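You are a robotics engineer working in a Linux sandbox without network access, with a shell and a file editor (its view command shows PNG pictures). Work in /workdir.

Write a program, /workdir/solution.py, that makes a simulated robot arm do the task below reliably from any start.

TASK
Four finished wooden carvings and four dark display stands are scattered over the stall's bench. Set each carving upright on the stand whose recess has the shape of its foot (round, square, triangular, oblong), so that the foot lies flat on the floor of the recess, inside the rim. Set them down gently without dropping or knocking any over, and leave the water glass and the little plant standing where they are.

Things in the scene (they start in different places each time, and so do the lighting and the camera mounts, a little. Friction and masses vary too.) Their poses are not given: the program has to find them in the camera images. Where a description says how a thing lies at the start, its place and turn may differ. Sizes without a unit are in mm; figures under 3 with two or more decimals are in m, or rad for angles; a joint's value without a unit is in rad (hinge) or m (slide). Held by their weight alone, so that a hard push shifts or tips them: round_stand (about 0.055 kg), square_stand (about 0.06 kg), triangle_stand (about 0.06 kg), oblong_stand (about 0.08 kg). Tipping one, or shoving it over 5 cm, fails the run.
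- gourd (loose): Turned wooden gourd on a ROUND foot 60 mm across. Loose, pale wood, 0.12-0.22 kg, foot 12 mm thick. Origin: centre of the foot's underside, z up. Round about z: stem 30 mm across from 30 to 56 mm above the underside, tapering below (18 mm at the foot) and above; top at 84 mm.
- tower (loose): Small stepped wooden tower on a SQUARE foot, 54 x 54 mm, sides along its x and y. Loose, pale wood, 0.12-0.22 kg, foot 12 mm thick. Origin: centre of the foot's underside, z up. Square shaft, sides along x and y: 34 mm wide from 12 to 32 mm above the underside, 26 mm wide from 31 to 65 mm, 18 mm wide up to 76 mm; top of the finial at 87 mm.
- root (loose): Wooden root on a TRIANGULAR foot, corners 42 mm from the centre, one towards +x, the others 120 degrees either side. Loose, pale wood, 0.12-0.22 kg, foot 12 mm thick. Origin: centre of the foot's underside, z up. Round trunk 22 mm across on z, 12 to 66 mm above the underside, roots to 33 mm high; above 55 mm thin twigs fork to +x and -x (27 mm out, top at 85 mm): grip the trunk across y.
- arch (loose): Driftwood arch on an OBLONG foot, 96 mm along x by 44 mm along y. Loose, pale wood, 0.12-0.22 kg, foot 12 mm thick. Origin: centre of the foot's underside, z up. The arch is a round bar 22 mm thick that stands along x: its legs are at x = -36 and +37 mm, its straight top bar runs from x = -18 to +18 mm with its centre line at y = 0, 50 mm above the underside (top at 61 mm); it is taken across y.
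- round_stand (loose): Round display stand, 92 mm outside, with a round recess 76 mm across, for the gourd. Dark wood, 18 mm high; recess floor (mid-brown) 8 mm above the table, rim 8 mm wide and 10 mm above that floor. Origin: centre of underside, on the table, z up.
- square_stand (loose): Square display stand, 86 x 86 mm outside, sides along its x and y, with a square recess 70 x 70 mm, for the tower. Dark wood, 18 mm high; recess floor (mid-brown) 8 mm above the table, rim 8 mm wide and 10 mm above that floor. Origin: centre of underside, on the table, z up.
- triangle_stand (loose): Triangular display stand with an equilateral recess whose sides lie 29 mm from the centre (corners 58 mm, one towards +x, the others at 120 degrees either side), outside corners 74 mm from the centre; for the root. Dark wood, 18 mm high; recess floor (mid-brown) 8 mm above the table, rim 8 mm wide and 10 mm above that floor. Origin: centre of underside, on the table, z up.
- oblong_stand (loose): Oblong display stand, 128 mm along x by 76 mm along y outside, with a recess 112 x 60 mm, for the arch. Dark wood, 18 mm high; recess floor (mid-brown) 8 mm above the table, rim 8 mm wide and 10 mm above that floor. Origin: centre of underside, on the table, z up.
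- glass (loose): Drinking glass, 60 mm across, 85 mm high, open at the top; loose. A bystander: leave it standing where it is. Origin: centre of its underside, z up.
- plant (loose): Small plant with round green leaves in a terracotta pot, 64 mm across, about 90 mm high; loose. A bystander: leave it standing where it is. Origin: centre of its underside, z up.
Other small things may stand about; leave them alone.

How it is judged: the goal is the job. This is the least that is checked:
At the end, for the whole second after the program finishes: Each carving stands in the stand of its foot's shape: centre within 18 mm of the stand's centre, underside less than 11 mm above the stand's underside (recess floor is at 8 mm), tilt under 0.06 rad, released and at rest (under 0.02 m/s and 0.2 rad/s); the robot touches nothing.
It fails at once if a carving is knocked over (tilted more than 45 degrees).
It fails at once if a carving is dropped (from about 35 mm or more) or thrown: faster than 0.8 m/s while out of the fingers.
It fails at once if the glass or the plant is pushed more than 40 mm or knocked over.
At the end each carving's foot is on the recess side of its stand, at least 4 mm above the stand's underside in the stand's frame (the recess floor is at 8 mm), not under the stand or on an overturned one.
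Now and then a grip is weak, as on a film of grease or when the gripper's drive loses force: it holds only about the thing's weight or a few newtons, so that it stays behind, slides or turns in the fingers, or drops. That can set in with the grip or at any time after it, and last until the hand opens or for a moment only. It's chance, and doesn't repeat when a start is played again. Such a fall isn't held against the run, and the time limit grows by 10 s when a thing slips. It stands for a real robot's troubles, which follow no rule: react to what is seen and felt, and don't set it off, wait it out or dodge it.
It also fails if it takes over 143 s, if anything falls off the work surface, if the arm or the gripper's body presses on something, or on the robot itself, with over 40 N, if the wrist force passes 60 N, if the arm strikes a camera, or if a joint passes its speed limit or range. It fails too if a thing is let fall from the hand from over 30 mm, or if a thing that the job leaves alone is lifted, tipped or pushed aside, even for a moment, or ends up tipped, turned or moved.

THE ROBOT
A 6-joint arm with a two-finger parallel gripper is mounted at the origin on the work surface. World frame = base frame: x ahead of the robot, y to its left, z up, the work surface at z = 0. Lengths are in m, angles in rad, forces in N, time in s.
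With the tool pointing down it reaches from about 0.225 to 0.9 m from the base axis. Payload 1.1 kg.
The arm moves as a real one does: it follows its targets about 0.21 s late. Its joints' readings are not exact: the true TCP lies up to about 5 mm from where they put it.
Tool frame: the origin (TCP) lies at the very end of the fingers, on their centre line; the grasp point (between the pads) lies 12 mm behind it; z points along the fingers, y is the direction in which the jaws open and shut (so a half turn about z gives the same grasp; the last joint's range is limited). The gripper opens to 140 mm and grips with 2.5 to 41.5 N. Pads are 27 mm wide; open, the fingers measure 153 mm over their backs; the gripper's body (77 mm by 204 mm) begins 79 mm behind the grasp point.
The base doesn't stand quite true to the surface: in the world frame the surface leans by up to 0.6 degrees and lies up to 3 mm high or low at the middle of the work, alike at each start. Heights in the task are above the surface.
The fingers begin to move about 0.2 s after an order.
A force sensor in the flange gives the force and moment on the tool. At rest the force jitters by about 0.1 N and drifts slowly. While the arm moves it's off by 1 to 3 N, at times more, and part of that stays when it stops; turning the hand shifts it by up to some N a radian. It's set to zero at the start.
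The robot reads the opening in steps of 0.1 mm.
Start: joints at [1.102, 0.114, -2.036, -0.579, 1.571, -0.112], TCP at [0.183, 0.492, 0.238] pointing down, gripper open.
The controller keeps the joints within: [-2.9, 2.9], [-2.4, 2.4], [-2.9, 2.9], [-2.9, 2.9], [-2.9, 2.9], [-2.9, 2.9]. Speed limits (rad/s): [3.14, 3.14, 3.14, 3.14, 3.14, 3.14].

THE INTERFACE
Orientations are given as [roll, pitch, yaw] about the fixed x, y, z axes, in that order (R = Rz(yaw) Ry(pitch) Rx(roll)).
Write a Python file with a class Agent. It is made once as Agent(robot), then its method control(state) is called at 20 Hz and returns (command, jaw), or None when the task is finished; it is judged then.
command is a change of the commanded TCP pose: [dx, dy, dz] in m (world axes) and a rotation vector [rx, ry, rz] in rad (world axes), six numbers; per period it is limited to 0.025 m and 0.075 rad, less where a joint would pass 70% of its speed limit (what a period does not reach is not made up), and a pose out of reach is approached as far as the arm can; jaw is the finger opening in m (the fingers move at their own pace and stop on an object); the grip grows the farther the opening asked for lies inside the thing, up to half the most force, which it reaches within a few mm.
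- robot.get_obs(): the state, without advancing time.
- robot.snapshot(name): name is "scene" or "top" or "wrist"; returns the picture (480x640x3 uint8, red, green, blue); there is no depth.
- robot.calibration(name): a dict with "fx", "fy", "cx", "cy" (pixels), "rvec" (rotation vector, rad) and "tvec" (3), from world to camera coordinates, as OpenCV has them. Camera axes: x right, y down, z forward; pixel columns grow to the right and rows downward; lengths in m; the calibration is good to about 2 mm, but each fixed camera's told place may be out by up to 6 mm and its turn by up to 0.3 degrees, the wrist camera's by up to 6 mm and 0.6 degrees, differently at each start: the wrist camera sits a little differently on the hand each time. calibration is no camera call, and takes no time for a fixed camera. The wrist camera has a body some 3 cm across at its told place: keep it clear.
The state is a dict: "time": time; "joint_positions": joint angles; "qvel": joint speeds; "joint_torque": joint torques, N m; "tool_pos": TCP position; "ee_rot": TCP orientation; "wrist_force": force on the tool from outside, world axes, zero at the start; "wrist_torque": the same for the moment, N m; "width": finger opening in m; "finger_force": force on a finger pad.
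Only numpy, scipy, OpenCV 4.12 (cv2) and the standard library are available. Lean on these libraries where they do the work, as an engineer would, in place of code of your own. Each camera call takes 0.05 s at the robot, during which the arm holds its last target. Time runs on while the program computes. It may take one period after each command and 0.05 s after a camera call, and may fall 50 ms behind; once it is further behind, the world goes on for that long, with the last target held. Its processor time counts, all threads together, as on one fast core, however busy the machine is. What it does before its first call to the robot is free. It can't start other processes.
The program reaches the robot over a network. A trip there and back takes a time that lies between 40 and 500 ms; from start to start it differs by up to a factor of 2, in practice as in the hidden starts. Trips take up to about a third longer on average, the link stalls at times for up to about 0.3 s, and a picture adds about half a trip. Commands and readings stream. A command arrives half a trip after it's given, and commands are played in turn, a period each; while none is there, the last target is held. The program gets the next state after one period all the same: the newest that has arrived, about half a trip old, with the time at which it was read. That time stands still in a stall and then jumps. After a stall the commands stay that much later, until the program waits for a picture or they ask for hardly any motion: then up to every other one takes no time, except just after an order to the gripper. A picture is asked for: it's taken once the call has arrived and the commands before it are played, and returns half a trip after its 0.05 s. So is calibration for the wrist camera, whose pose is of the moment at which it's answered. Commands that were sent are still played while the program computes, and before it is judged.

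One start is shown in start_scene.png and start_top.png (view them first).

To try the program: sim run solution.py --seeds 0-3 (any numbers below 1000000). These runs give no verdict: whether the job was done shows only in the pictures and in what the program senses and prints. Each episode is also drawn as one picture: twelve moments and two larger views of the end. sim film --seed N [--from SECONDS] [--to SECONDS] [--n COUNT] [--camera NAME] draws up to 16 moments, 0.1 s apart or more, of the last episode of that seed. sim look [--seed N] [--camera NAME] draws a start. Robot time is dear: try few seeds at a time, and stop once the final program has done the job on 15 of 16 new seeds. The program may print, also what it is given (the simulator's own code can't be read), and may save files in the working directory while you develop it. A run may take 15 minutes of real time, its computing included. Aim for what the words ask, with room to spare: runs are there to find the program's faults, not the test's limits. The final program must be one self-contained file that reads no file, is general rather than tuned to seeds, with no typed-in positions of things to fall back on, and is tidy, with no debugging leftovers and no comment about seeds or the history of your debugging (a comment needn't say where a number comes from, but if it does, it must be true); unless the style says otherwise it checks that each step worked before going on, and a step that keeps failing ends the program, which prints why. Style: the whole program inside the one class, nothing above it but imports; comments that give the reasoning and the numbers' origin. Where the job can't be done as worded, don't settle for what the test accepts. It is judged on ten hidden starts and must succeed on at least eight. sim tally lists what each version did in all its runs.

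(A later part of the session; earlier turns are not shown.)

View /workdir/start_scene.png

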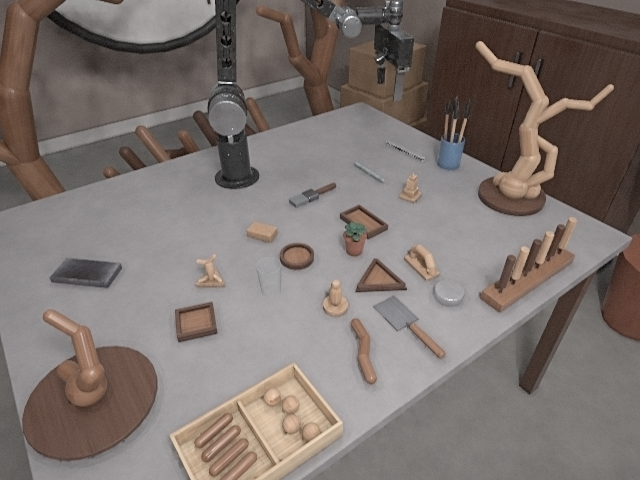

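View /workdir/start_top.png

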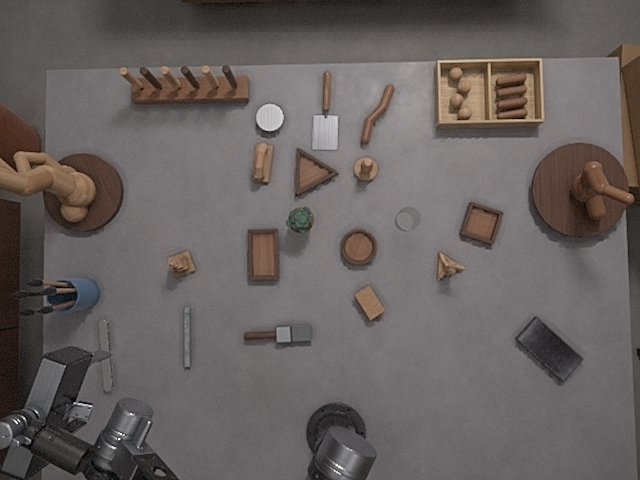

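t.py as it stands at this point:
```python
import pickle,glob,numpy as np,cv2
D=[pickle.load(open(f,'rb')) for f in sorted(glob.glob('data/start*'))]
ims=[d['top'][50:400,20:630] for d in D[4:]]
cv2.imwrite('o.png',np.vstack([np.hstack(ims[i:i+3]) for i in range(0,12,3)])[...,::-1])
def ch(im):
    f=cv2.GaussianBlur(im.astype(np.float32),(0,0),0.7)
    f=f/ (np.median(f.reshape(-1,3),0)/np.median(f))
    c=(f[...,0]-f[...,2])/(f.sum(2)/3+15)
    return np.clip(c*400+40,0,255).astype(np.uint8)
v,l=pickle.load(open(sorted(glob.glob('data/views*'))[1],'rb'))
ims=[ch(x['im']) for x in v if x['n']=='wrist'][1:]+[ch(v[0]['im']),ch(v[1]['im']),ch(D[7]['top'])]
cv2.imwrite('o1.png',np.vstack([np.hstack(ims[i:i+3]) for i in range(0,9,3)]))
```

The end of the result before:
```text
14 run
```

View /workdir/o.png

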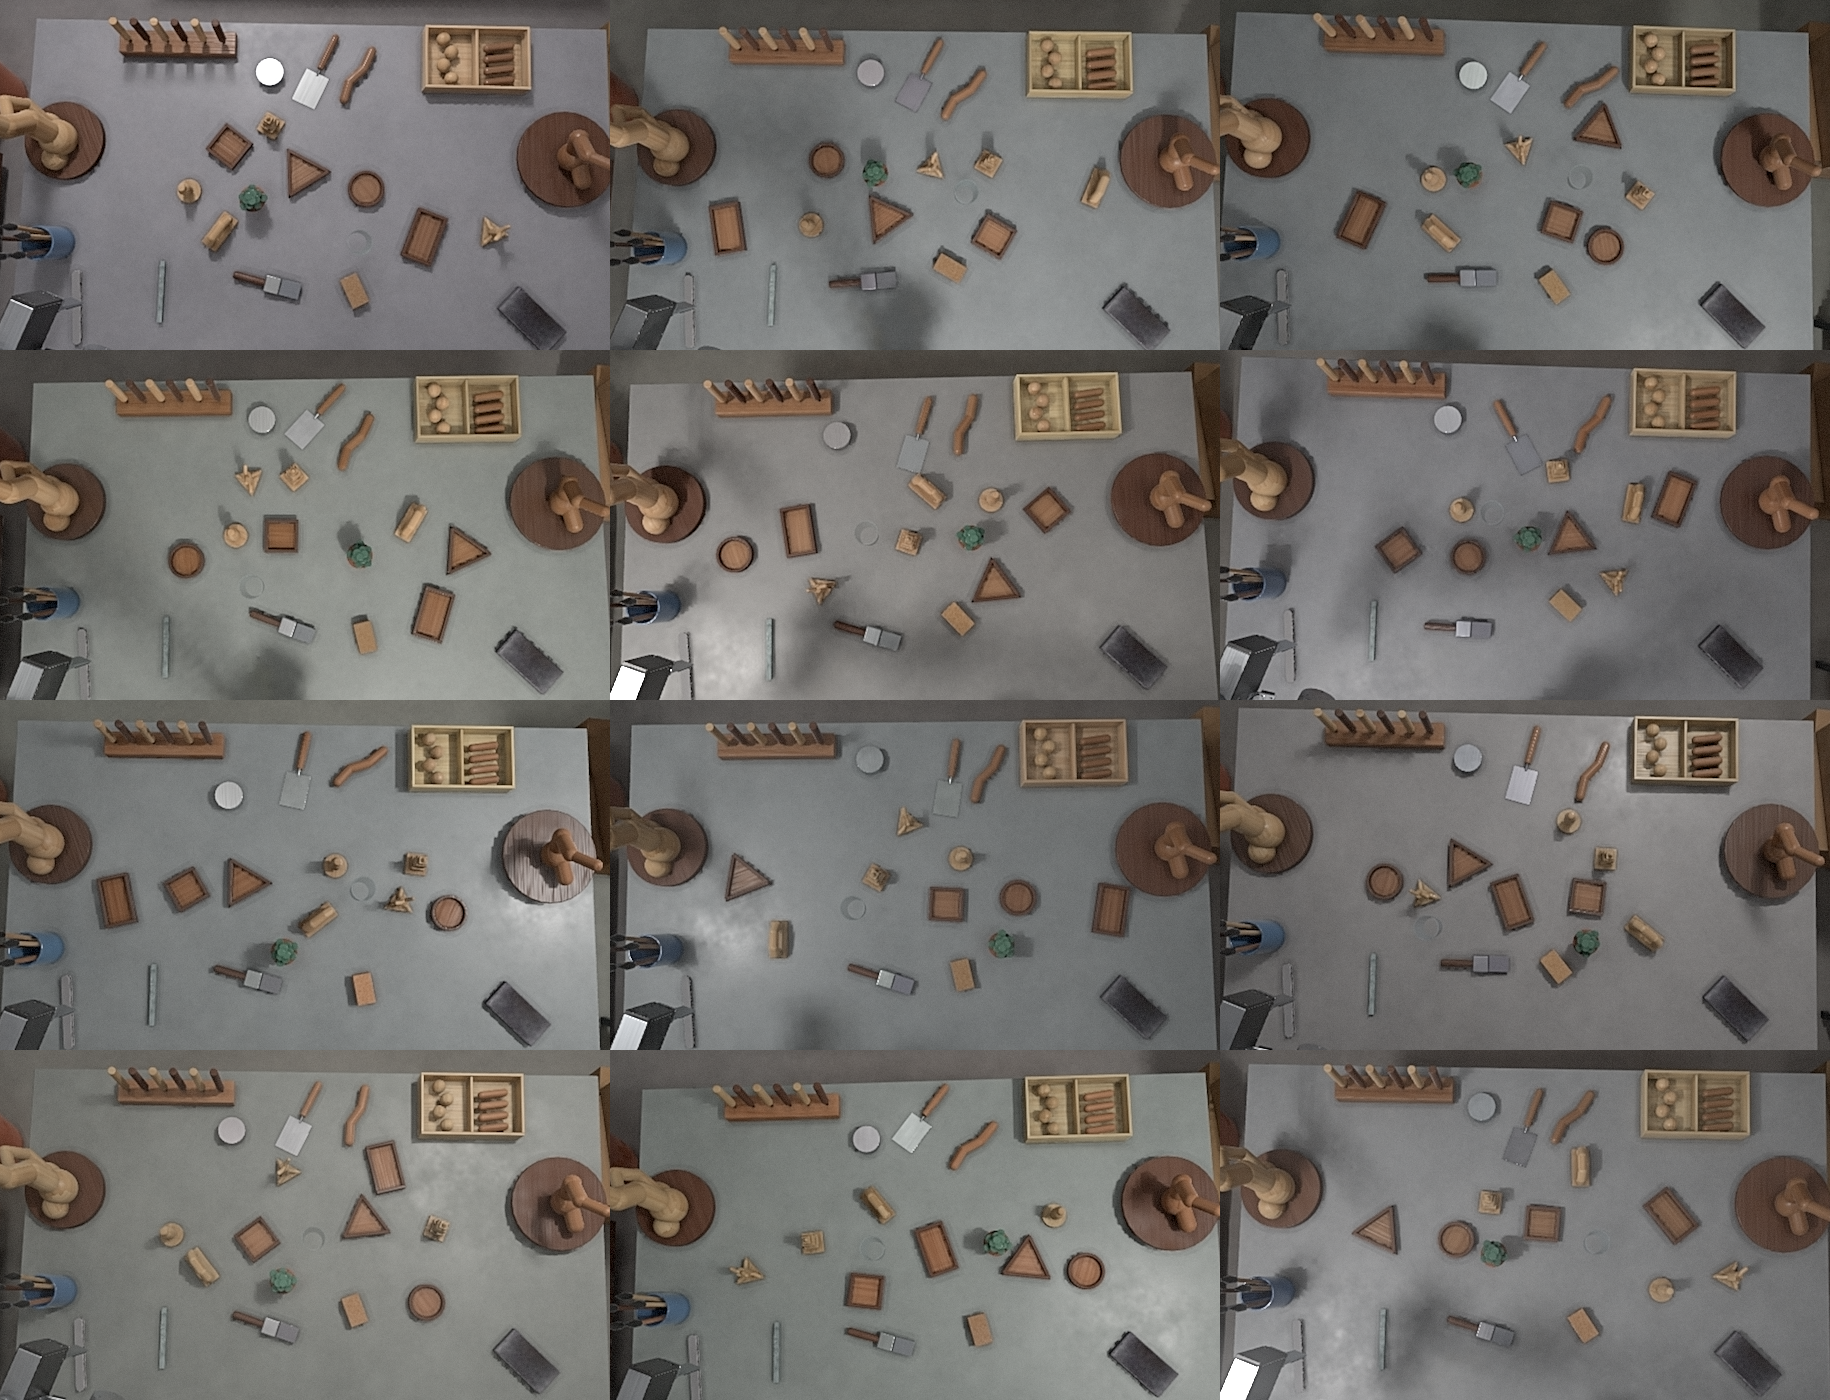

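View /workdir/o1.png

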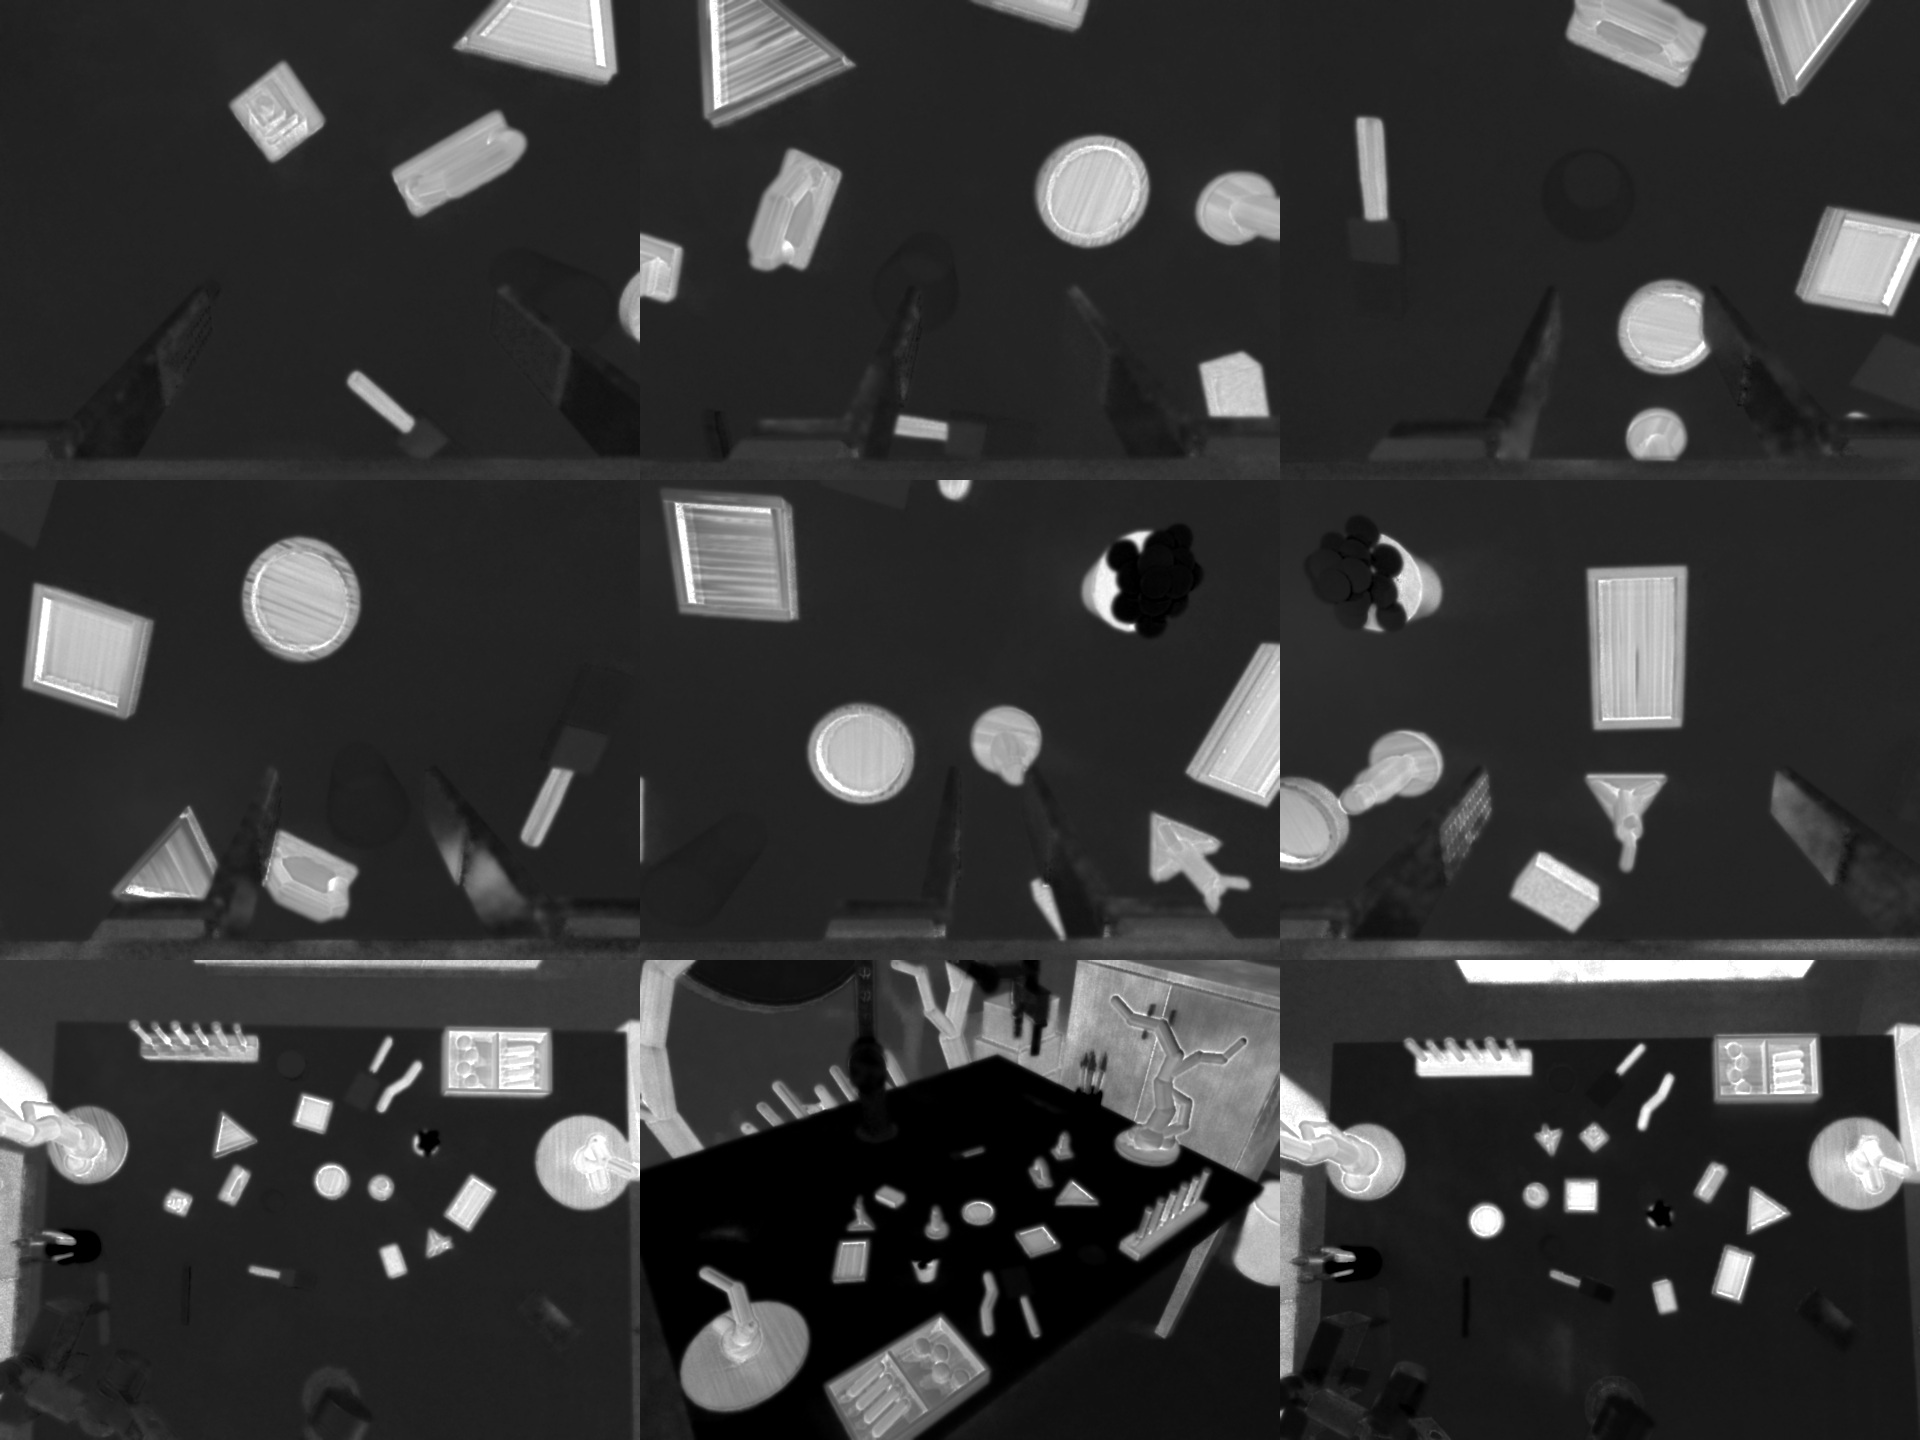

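```bash
cd /workdir; cat > t.py <<'E'
import pickle,glob,numpy as np,cv2
D=[pickle.load(open(f,'rb')) for f in sorted(glob.glob('data/start*'))]
def wb(im):
    f=cv2.GaussianBlur(im.astype(np.float32),(0,0),0.8)
    s=f[120:360:3,100:540:3].reshape(-1,3)
    s=s[(s.max(1)-s.min(1)<0.2*s.mean(1))&(s.mean(1)>50)]
    return f/(np.median(s/s.mean(1,keepdims=True),0)*np.median(s.mean(1)))
def hue(im):
    f=wb(im);r,g,b=cv2.split(f);c=(r-b)/(f.mean(2)+.1)
    h=(g-b)/np.maximum(r-b,.01)
    o=cv2.applyColorMap(np.clip((h-.2)/.6*255,0,255).astype(np.uint8),cv2.COLORMAP_JET);o[c<.1]=0
    return o
def blue(im):
    f=wb(im);r,g,b=cv2.split(f);c=((g+b)/2-r)/(f.mean(2)+.1)
    return np.clip(c*3000+90,0,255).astype(np.uint8)
V=[x['im'] for f in sorted(glob.glob('data/views*')) for x in pickle.load(open(f,'rb'))[0] if x['n']=='wrist']
ims=[hue(x) for x in [V[1],V[5],V[6],V[8],V[12],V[13],D[4]['top'],D[7]['top'],D[11]['top']]]
cv2.imwrite('o.png',np.vstack([np.hstack(ims[i:i+3]) for i in range(0,9,3)]))
ims=[blue(D[i][n]) for n,I in [('top',(4,7,8)),('scene',(4,7,8)),('top',(10,12,13))] for i in I]
cv2.imwrite('o1.png',np.vstack([np.hstack(ims[i:i+3]) for i in range(0,9,3)]))
E
python3 t.py
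```

View /workdir/o.png

View /workdir/o1.png

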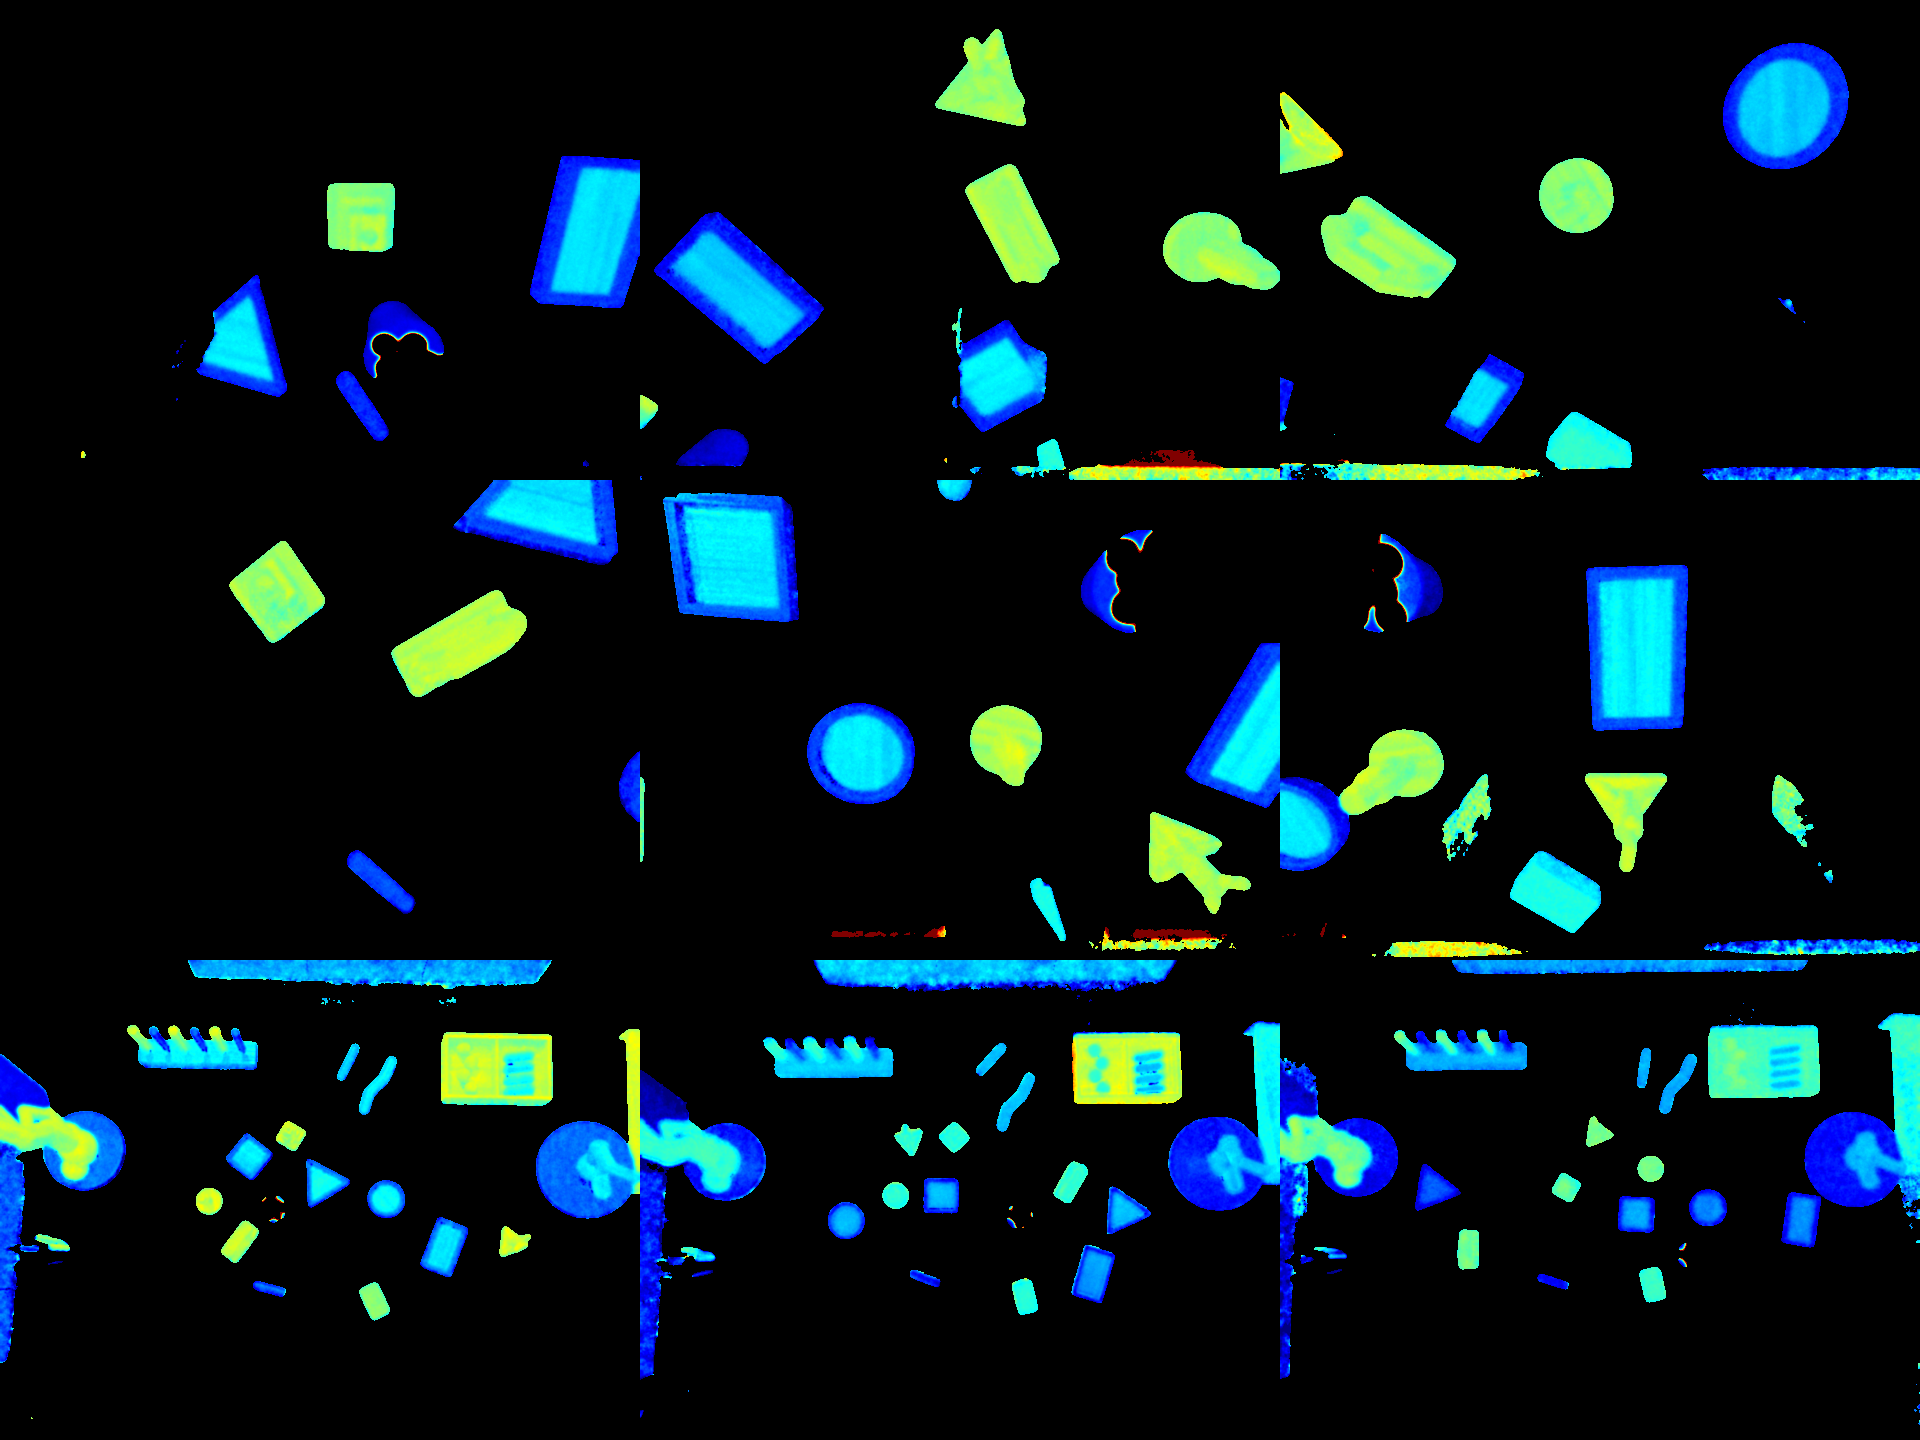

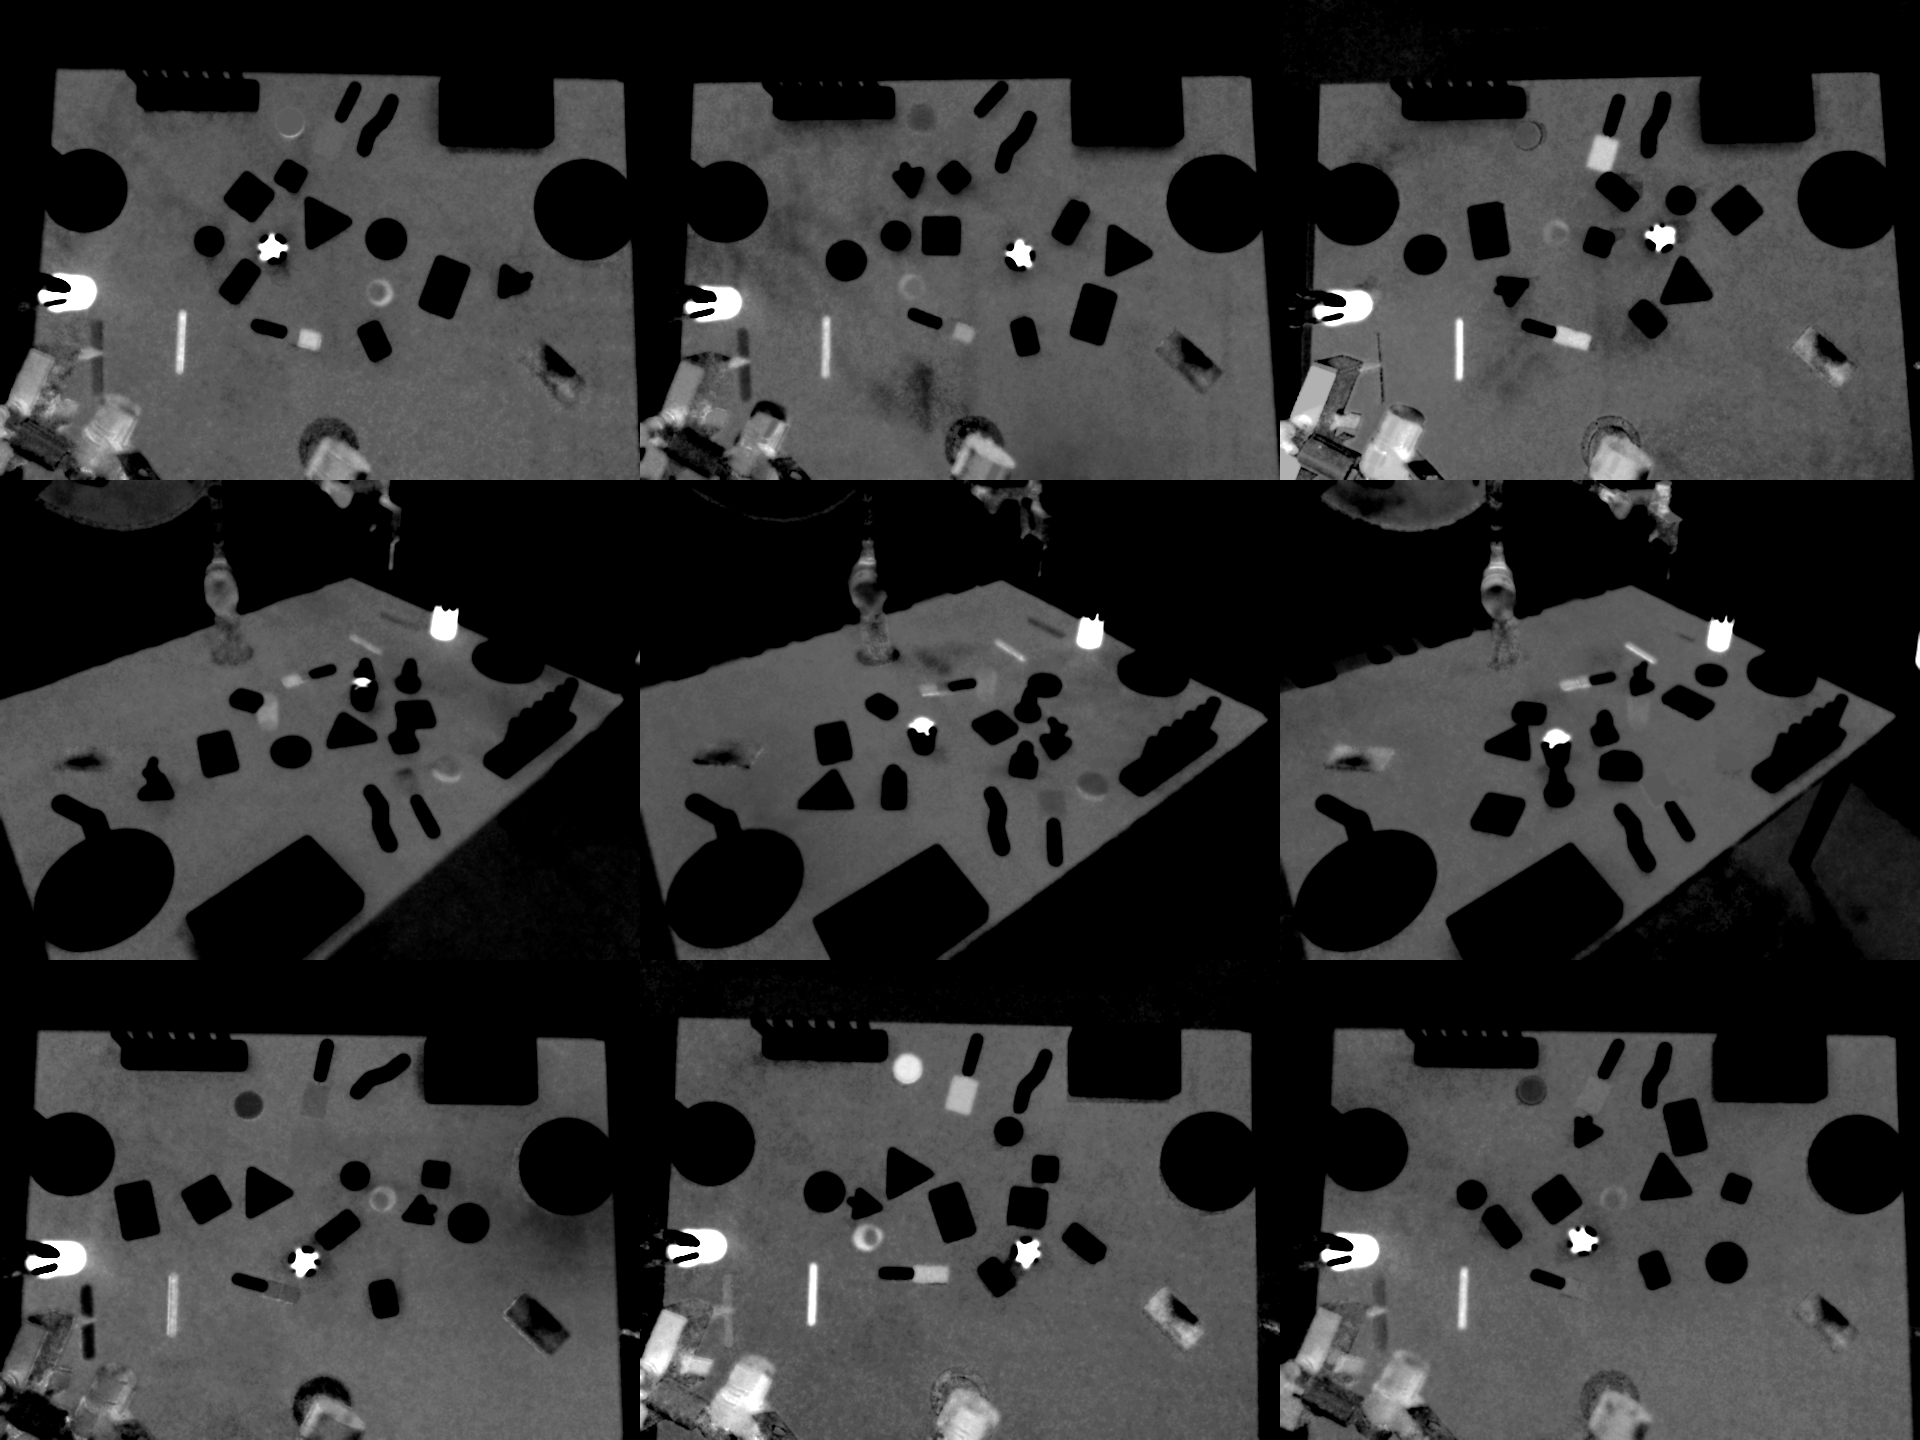

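```bash
cd /workdir; cat > head.py <<'E'
from types import SimpleNamespace

import cv2
import numpy as np
from scipy.spatial.transform import Rotation


class Agent:
    STAND_OF = {"gourd": "round stand", "tower": "square stand",
                "root": "triangle stand", "arch": "oblong stand"}
    # Number of turns about z that map the foot onto itself (1: any turn does).
    FOLD = {"gourd": 1, "tower": 4, "root": 3, "arch": 2, "round stand": 1,
            "square stand": 4, "triangle stand": 3, "oblong stand": 2}
    # The part of the bench that is searched and mapped, and its cell size
    # (about one pixel of the top camera).
    AREA = (0.20, 0.82, -0.58, 0.58)
    CELL = 0.0025

    def __init__(self, robot):
        cv2.setNumThreads(1)
        self.robot = robot
        self.shapes = self.build_shapes()

    # ------------------------------------------------------------ geometry

    @staticmethod
    def build_shapes():
        """Each thing as a list of convex point sets, the foot first."""
        def ring(radius, z, n=20):
            a = np.arange(n) * 2 * np.pi / n
            return np.c_[radius * np.cos(a), radius * np.sin(a), np.full(n, z)]

        def turned(*profile, n=20):
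            return np.vstack([ring(r, z, n) for r, z in profile])

        def box(lx, ly, z0, z1):
            return np.array([(x * lx / 2, y * ly / 2, z) for z in (z0, z1)
                             for x, y in ((1, 1), (-1, 1), (-1, -1), (1, -1))])

        def rod(a, b, radius):
            ball = radius * turned((0.1, -1), (0.71, -0.71), (1, 0), (0.71, 0.71), (0.1, 1), n=8)
            return np.vstack([ball + a, ball + b])

        bends = [(-36, 0, 14), (-32, 0, 36), (-18, 0, 50), (18, 0, 50), (33, 0, 35), (37, 0, 14)]
        millimetres = {
            "gourd": [turned((30, 0), (30, 12), n=32), turned((9, 12), (15, 30), (15, 56), (9, 66)),
                      rod((0, 0, 66), (0, 0, 75), 9)],
            "tower": [box(54, 54, 0, 12), box(34, 34, 12, 32), box(26, 26, 31, 65),
                      box(18, 18, 65, 76), rod((0, 0, 80), (0, 0, 81), 6)],
            "root": [turned((42, 0), (42, 12), n=3), turned((11, 12), (11, 66)),
                     rod((0, 0, 60), (21, 0, 79), 6), rod((0, 0, 60), (-19, 0, 74), 6)]
                    + [rod((0, 0, 26), tip, 6) for tip in ring(27, 14, 3)],
            "arch": [box(96, 44, 0, 12)] + [rod(a, b, 11) for a, b in zip(bends, bends[1:])],
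            "round stand": [turned((46, 0), (46, 18), n=32)],
            "square stand": [box(86, 86, 0, 18)],
            "triangle stand": [turned((74, 0), (74, 18), n=3)],
            "oblong stand": [box(128, 76, 0, 18)],
        }
        return {name: [part / 1000 for part in parts] for name, parts in millimetres.items()}

    @staticmethod
    def frame(position=(0, 0, 0), rotvec=(0, 0, 0)):
        T = np.eye(4)
        T[:3, :3] = cv2.Rodrigues(np.asarray(rotvec, float))[0]
        T[:3, 3] = position
        return T

    @staticmethod
    def apply(T, points):
        return points @ T[:3, :3].T + T[:3, 3]

    @staticmethod
    def yaw_of(T):
        return np.arctan2(T[1, 0], T[0, 0])

    @staticmethod
    def tilt_of(T):
        return np.arccos(np.clip(T[2, 2], -1, 1))

    @staticmethod
    def wrap(angle):
        return (angle + np.pi) % (2 * np.pi) - np.pi

    # -------------------------------------------------------------- vision

    def make_view(self, image, calibration, world_to_camera=None):
        """A picture reduced to colour cues that shadows do not disturb."""
        c = calibration
        if world_to_camera is None:
            world_to_camera = self.frame(c["tvec"], c["rvec"])
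        K = np.array([[c["fx"], 0, c["cx"]], [0, c["fy"], c["cy"]], [0, 0, 1]])
        rgb = cv2.GaussianBlur(image.astype(np.float32), (0, 0), 0.7)
        # The grey bench fills most of the middle of the picture: balance on it.
        sample = rgb[100:360:4, 100:540:4].reshape(-1, 3)
        level = sample.mean(1, keepdims=True)
        grey = (np.ptp(sample, axis=1) < 0.2 * level[:, 0]) & (level[:, 0] > 40)
        white = np.median(sample[grey] / level[grey], 0) * np.median(level[grey])
        r, g, b = (plane / float(w) for plane, w in zip(cv2.split(rgb), white))
        light = (r + g + b) / 3
        warm = (r - b) / (light + 0.1)
        return SimpleNamespace(
            P=K @ world_to_camera[:3], light=light, hidden=None,
            wood=np.clip((warm - 0.04) / 0.18, 0, 1),
            hue=(g - b) / np.maximum(r - b, 0.02),
            cool=((g + b) / 2 - r) / (light + 0.1),
            green=(g - np.maximum(r, b)) / (light + 0.1))

    @staticmethod
    def pale(view, split):
        """Wood that is yellower than the hue `split`: carvings, but no stands."""
        return view.wood * np.clip(0.5 + (view.hue - split) / 0.08, 0, 1)

    @staticmethod
    def project(view, points):
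        h = points @ view.P[:, :3].T + view.P[:, 3]
        return h[:, :2] / h[:, 2:]

    def silhouette(self, view, parts, T):
        mask = np.zeros(view.wood.shape, np.uint8)
        for part in parts:
            pixels = np.round(self.project(view, self.apply(T, part)) * 16).astype(np.int32)
            cv2.fillConvexPoly(mask, cv2.convexHull(pixels), 1, shift=4)
        return mask

    @staticmethod
    def sample(image, pixels, mode=cv2.INTER_LINEAR):
        return cv2.remap(image, pixels.astype(np.float32), None, mode)

    def outline(self, view, name, T):
        """Visible points of the outline (in the thing's frame), with their
        outward normals in the picture and the index of the part they lie on."""
        points, normals, owners = [], [], []
        for index, part in enumerate(self.shapes[name]):
            pixels = self.project(view, self.apply(T, part))
            a = cv2.convexHull(pixels.astype(np.float32), returnPoints=False)[:, 0]
            b = np.roll(a, -1)
            side = pixels[b] - pixels[a]
            length = np.linalg.norm(side, axis=1) + 1e-9
            end = np.cumsum(length)
            along = np.arange(1, end[-1], 2.5)
            k = np.searchsorted(end, along)
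            share = ((end[k] - along) / length[k])[:, None]
            points.append(part[a[k]] * share + part[b[k]] * (1 - share))
            normals.append(np.c_[side[k, 1], -side[k, 0]] / length[k, None])
            owners.append(np.full(len(k), index))
        points, normals, owners = np.vstack(points), np.vstack(normals), np.hstack(owners)
        pixels = self.project(view, self.apply(T, points))
        covered = self.silhouette(view, self.shapes[name], T)
        if view.hidden is not None:
            covered |= view.hidden
        free = self.sample(covered, (pixels + 2 * normals)[None], cv2.INTER_NEAREST)[0] == 0
        free &= np.all((pixels > 4) & (pixels < np.array(covered.shape[::-1]) - 5), axis=1)
        return points[free], normals[free], owners[free]

    def fit(self, view, cue, name, prior, sigma, reaches=(16, 10, 6, 3, 3), start=None):
        """Pull the model's outline onto the edges of `cue`.

        `sigma` is the spread of the prior pose: shifts along, then turns about,
        the thing's own axes. `reaches` are the search ranges (pixels) of the
        successive Gauss-Newton steps. Returns the pose and the share of the
        outline that ends on an edge."""
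        T = prior if start is None else start
        weight_of_prior = 1 / np.asarray(sigma, float) ** 2
        nudges = [self.frame(d[:3], d[3:]) for d in np.eye(6) * 1e-4]
        quality = 0.0
        for reach in reaches:
            points, normals, owners = self.outline(view, name, T)
            if len(points) < 12:
                return T, 0.0
            pixels = self.project(view, self.apply(T, points))
            steps = np.arange(-reach - 1, reach + 1.1, 0.5)
            profile = self.sample(cue, pixels[:, None] + normals[:, None] * steps[:, None])
            fall = np.maximum(profile[:, :-4] - profile[:, 4:], 0)
            steps = steps[2:-2]
            nearest = steps[np.argmax(fall * (1 - 0.4 * np.abs(steps) / reach), axis=1)]
            peak = fall ** 2 * (np.abs(steps - nearest[:, None]) < 1.6)
            error = (peak * steps).sum(1) / (peak.sum(1) + 1e-9)
            seen = peak.max(1) > 0.3 ** 2
            quality = np.mean(seen & (np.abs(error) < 2))
            J = np.stack([((self.project(view, self.apply(T @ n, points)) - pixels) * normals).sum(1)
                          for n in nudges], axis=1) / 1e-4
            relative = np.linalg.inv(prior) @ T
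            offset = np.r_[relative[:3, 3], cv2.Rodrigues(relative[:3, :3])[0][:, 0]]
            # Feet and stands are given exactly, the carved parts only roughly.
            # Neighbouring edge points err alike, so each counts for little.
            trust = seen * np.where(owners == 0, 0.25, 0.08)
            step = np.zeros(6)
            for scale in (reach, reach / 2, reach / 4):
                w = trust / (1 + ((error - J @ step) / scale) ** 2)
                step = np.linalg.solve((J.T * w) @ J + np.diag(weight_of_prior),
                                       (J.T * w) @ error - weight_of_prior * offset)
            T = T @ self.frame(step[:3], step[3:])
        return T, quality

    def overlap(self, view, cue, name, T, margin):
        """Intersection over union of the model and `cue`, within `margin` pixels of the model."""
        mask = self.silhouette(view, self.shapes[name], T)
        x, y, w, h = cv2.boundingRect(mask)
        if w == 0:
            return 0.0
        window = np.s_[max(y - margin, 0):y + h + margin, max(x - margin, 0):x + w + margin]
        model = mask[window]
        near = cv2.dilate(model, np.ones((2 * margin + 1,) * 2, np.uint8)) > 0
        if view.hidden is not None:
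            near &= view.hidden[window] == 0
        model, found = model[near] > 0, cue[window][near] > 0.7
        return np.sum(model & found) / max(np.sum(model | found), 1)

    def ground(self, view, image, z):
        """`image` resampled onto the level plane at height z: rows along x, columns along y."""
        x0, x1, y0, y1 = self.AREA
        to_world = np.array([[0, self.CELL, x0], [self.CELL, 0, y0], [0, 0, z], [0, 0, 1]])
        size = (round((y1 - y0) / self.CELL), round((x1 - x0) / self.CELL))
        return cv2.warpPerspective(image, view.P @ to_world, size,
                                   flags=cv2.INTER_LINEAR | cv2.WARP_INVERSE_MAP)

    def cell_to_xy(self, row, column):
        return np.array([self.AREA[0] + row * self.CELL, self.AREA[2] + column * self.CELL])

    def candidates(self, view, cue, name, count, margin, reaches):
        """Likely upright poses of a thing anywhere in a view, as (score, pose), best first.

        The foot's shape is correlated with the bench map at all turns, then the
        best peaks are fitted with the whole model."""
        foot = self.shapes[name][0]
        flat = self.ground(view, cue, 0.012)
        half = int(np.hypot(*foot[:, :2].T).max() / self.CELL) + 5
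        flat = cv2.copyMakeBorder(flat, half, half, half, half, cv2.BORDER_CONSTANT)
        fold = self.FOLD[name]
        yaws = np.arange(0, 2 * np.pi / fold - 0.01, np.pi / 12) if fold > 1 else [0.0]
        scores = []
        for yaw in yaws:
            corners = self.apply(self.frame(rotvec=(0, 0, yaw)), foot)[:, 1::-1] / self.CELL + half
            inside = np.zeros((2 * half + 1,) * 2, np.float32)
            cv2.fillConvexPoly(inside, cv2.convexHull(np.round(corners * 16).astype(np.int32)), 1, shift=4)
            around = cv2.dilate(inside, cv2.getStructuringElement(cv2.MORPH_ELLIPSE, (9, 9))) - inside
            scores.append(cv2.matchTemplate(flat, inside / inside.sum() - around / around.sum(), cv2.TM_CCORR))
        best = np.max(scores, axis=0)
        found = []
        for _ in range(count):
            _, score, _, (column, row) = cv2.minMaxLoc(best)
            if score < 0.3:
                break
            cv2.circle(best, (column, row), 18, 0, -1)
            yaw = yaws[np.argmax([s[row, column] for s in scores])]
            T = self.frame([*self.cell_to_xy(row, column), 0], (0, 0, yaw))
            found.append(self.fit_any_turn(view, cue, name, T, (0.02, 0.02, 0.002, 1e-3, 1e-3, 0.3),
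                                           margin, reaches))
        return sorted(found, key=lambda entry: -entry[0])

    def fit_any_turn(self, view, cue, name, prior, sigma, margin, reaches):
        """Best (score, pose). The root's foot fits three ways, its twigs only one."""
        results = []
        for turn in np.arange(3 if name == "root" else 1) * 2 * np.pi / 3:
            T, quality = self.fit(view, cue, name, prior @ self.frame(rotvec=(0, 0, turn)), sigma, reaches)
            results.append((self.overlap(view, cue, name, T, margin), T))
        return max(results, key=lambda entry: entry[0])

    def hue_within(self, view, parts, T):
        inside = cv2.erode(self.silhouette(view, parts, T), np.ones((3, 3), np.uint8)) > 0
        return float(np.median(view.hue[inside & (view.wood > 0.7)]))
E
cat > t.py <<'E'
import pickle,glob,numpy as np,cv2,time
from head import Agent
A=Agent(None)
D=[pickle.load(open(f,'rb')) for f in sorted(glob.glob('data/start*'))]
out=[]
for d in D:
    t=time.process_time()
    v=A.make_view(d['top'],d['top_cal']); im=d['top'].copy(); s=''
    for n in A.shapes:
        c=A.candidates(v,v.wood,n,6 if n in A.STAND_OF else 3,3,(4,3,2))
        s+=' %s %.2f/%.2f'%(n[:3],c[0][0],c[1][0])
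        p=A.project(v,c[0][1][None,:3,3])[0].astype(int)
        cv2.putText(im,n[:3],tuple(p.tolist()),0,.5,(255,255,0))
    print(s,'%.2f'%(time.process_time()-t)); out.append(im[80:360,80:560])
cv2.imwrite('o.png',np.vstack([np.hstack(out[i:i+4]) for i in range(0,16,4)])[...,::-1])
E
python3 t.py
```

View /workdir/o.png

```text
 gou 0.92/0.86 tow 0.92/0.83 roo 0.86/0.69 arc 0.93/0.74 rou 0.85/0.85 squ 0.90/0.75 tri 0.86/0.69 obl 0.89/0.65 0.82
 gou 0.92/0.86 tow 0.91/0.85 roo 0.87/0.69 arc 0.93/0.76 rou 0.92/0.84 squ 0.94/0.81 tri 0.90/0.69 obl 0.93/0.79 0.85
 gou 0.97/0.85 tow 0.91/0.82 roo 0.88/0.69 arc 0.95/0.76 rou 0.92/0.86 squ 0.94/0.81 tri 0.87/0.69 obl 0.95/0.78 0.79
 gou 0.97/0.86 tow 0.91/0.83 roo 0.88/0.69 arc 0.95/0.77 rou 0.86/0.84 squ 0.88/0.77 tri 0.84/0.69 obl 0.89/0.78 0.82
 gou 0.94/0.85 tow 0.95/0.83 roo 0.88/0.69 arc 0.92/0.78 rou 0.94/0.86 squ 0.94/0.81 tri 0.95/0.70 obl 0.96/0.78 0.82
 gou 0.95/0.86 tow 0.89/0.83 roo 0.89/0.73 arc 0.93/0.75 rou 0.90/0.85 squ 0.94/0.80 tri 0.92/0.72 obl 0.92/0.78 0.80
 gou 0.90/0.87 tow 0.91/0.83 roo 0.85/0.62 arc 0.92/0.78 rou 0.95/0.86 squ 0.97/0.82 tri 0.96/0.72 obl 0.98/0.77 0.82
 gou 0.93/0.88 tow 0.89/0.85 roo 0.86/0.66 arc 0.91/0.78 rou 0.90/0.85 squ 0.90/0.79 tri 0.90/0.71 obl 0.93/0.78 0.75
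 gou 0.93/0.88 tow 0.91/0.83 roo 0.86/0.67 arc 0.92/0.74 rou 0.90/0.86 squ 0.95/0.80 tri 0.93/0.69 obl 0.93/0.77 0.77
 gou 0.97/0.87 tow 0.92/0.83 roo 0.91/0.63 arc 0.93/0.75 rou 0.85/0.83 squ 0.83/0.76 tri 0.88/0.69 obl 0.91/0.78 0.79
 gou 0.97/0.86 tow 0.93/0.83 roo 0.86/0.71 arc 0.94/0.75 rou 0.85/0.82 squ 0.91/0.76 tri 0.88/0.72 obl 0.91/0.63 0.80
 gou 0.95/0.86 tow 0.95/0.83 roo 0.90/0.67 arc 0.90/0.74 rou 0.91/0.85 squ 0.93/0.80 tri 0.83/0.70 obl 0.93/0.77 0.81
 gou 0.92/0.87 tow 0.92/0.82 roo 0.86/0.72 arc 0.92/0.74 rou 0.87/0.83 squ 0.86/0.77 tri 0.90/0.69 obl 0.93/0.75 0.83
 gou 0.95/0.83 tow 0.83/0.81 roo 0.85/0.64 arc 0.93/0.75 rou 0.89/0.85 squ 0.91/0.78 tri 0.90/0.70 obl 0.86/0.79 0.78
 gou 0.94/0.86 tow 0.92/0.83 roo 0.88/0.62 arc 0.93/0.75 rou 0.92/0.85 squ 0.96/0.81 tri 0.95/0.71 obl 0.98/0.78 0.78
 gou 0.95/0.85 tow 0.93/0.82 roo 0.90/0.69 arc 0.96/0.74 rou 0.89/0.85 squ 0.93/0.79 tri 0.83/0.70 obl 0.91/0.79 0.79
```

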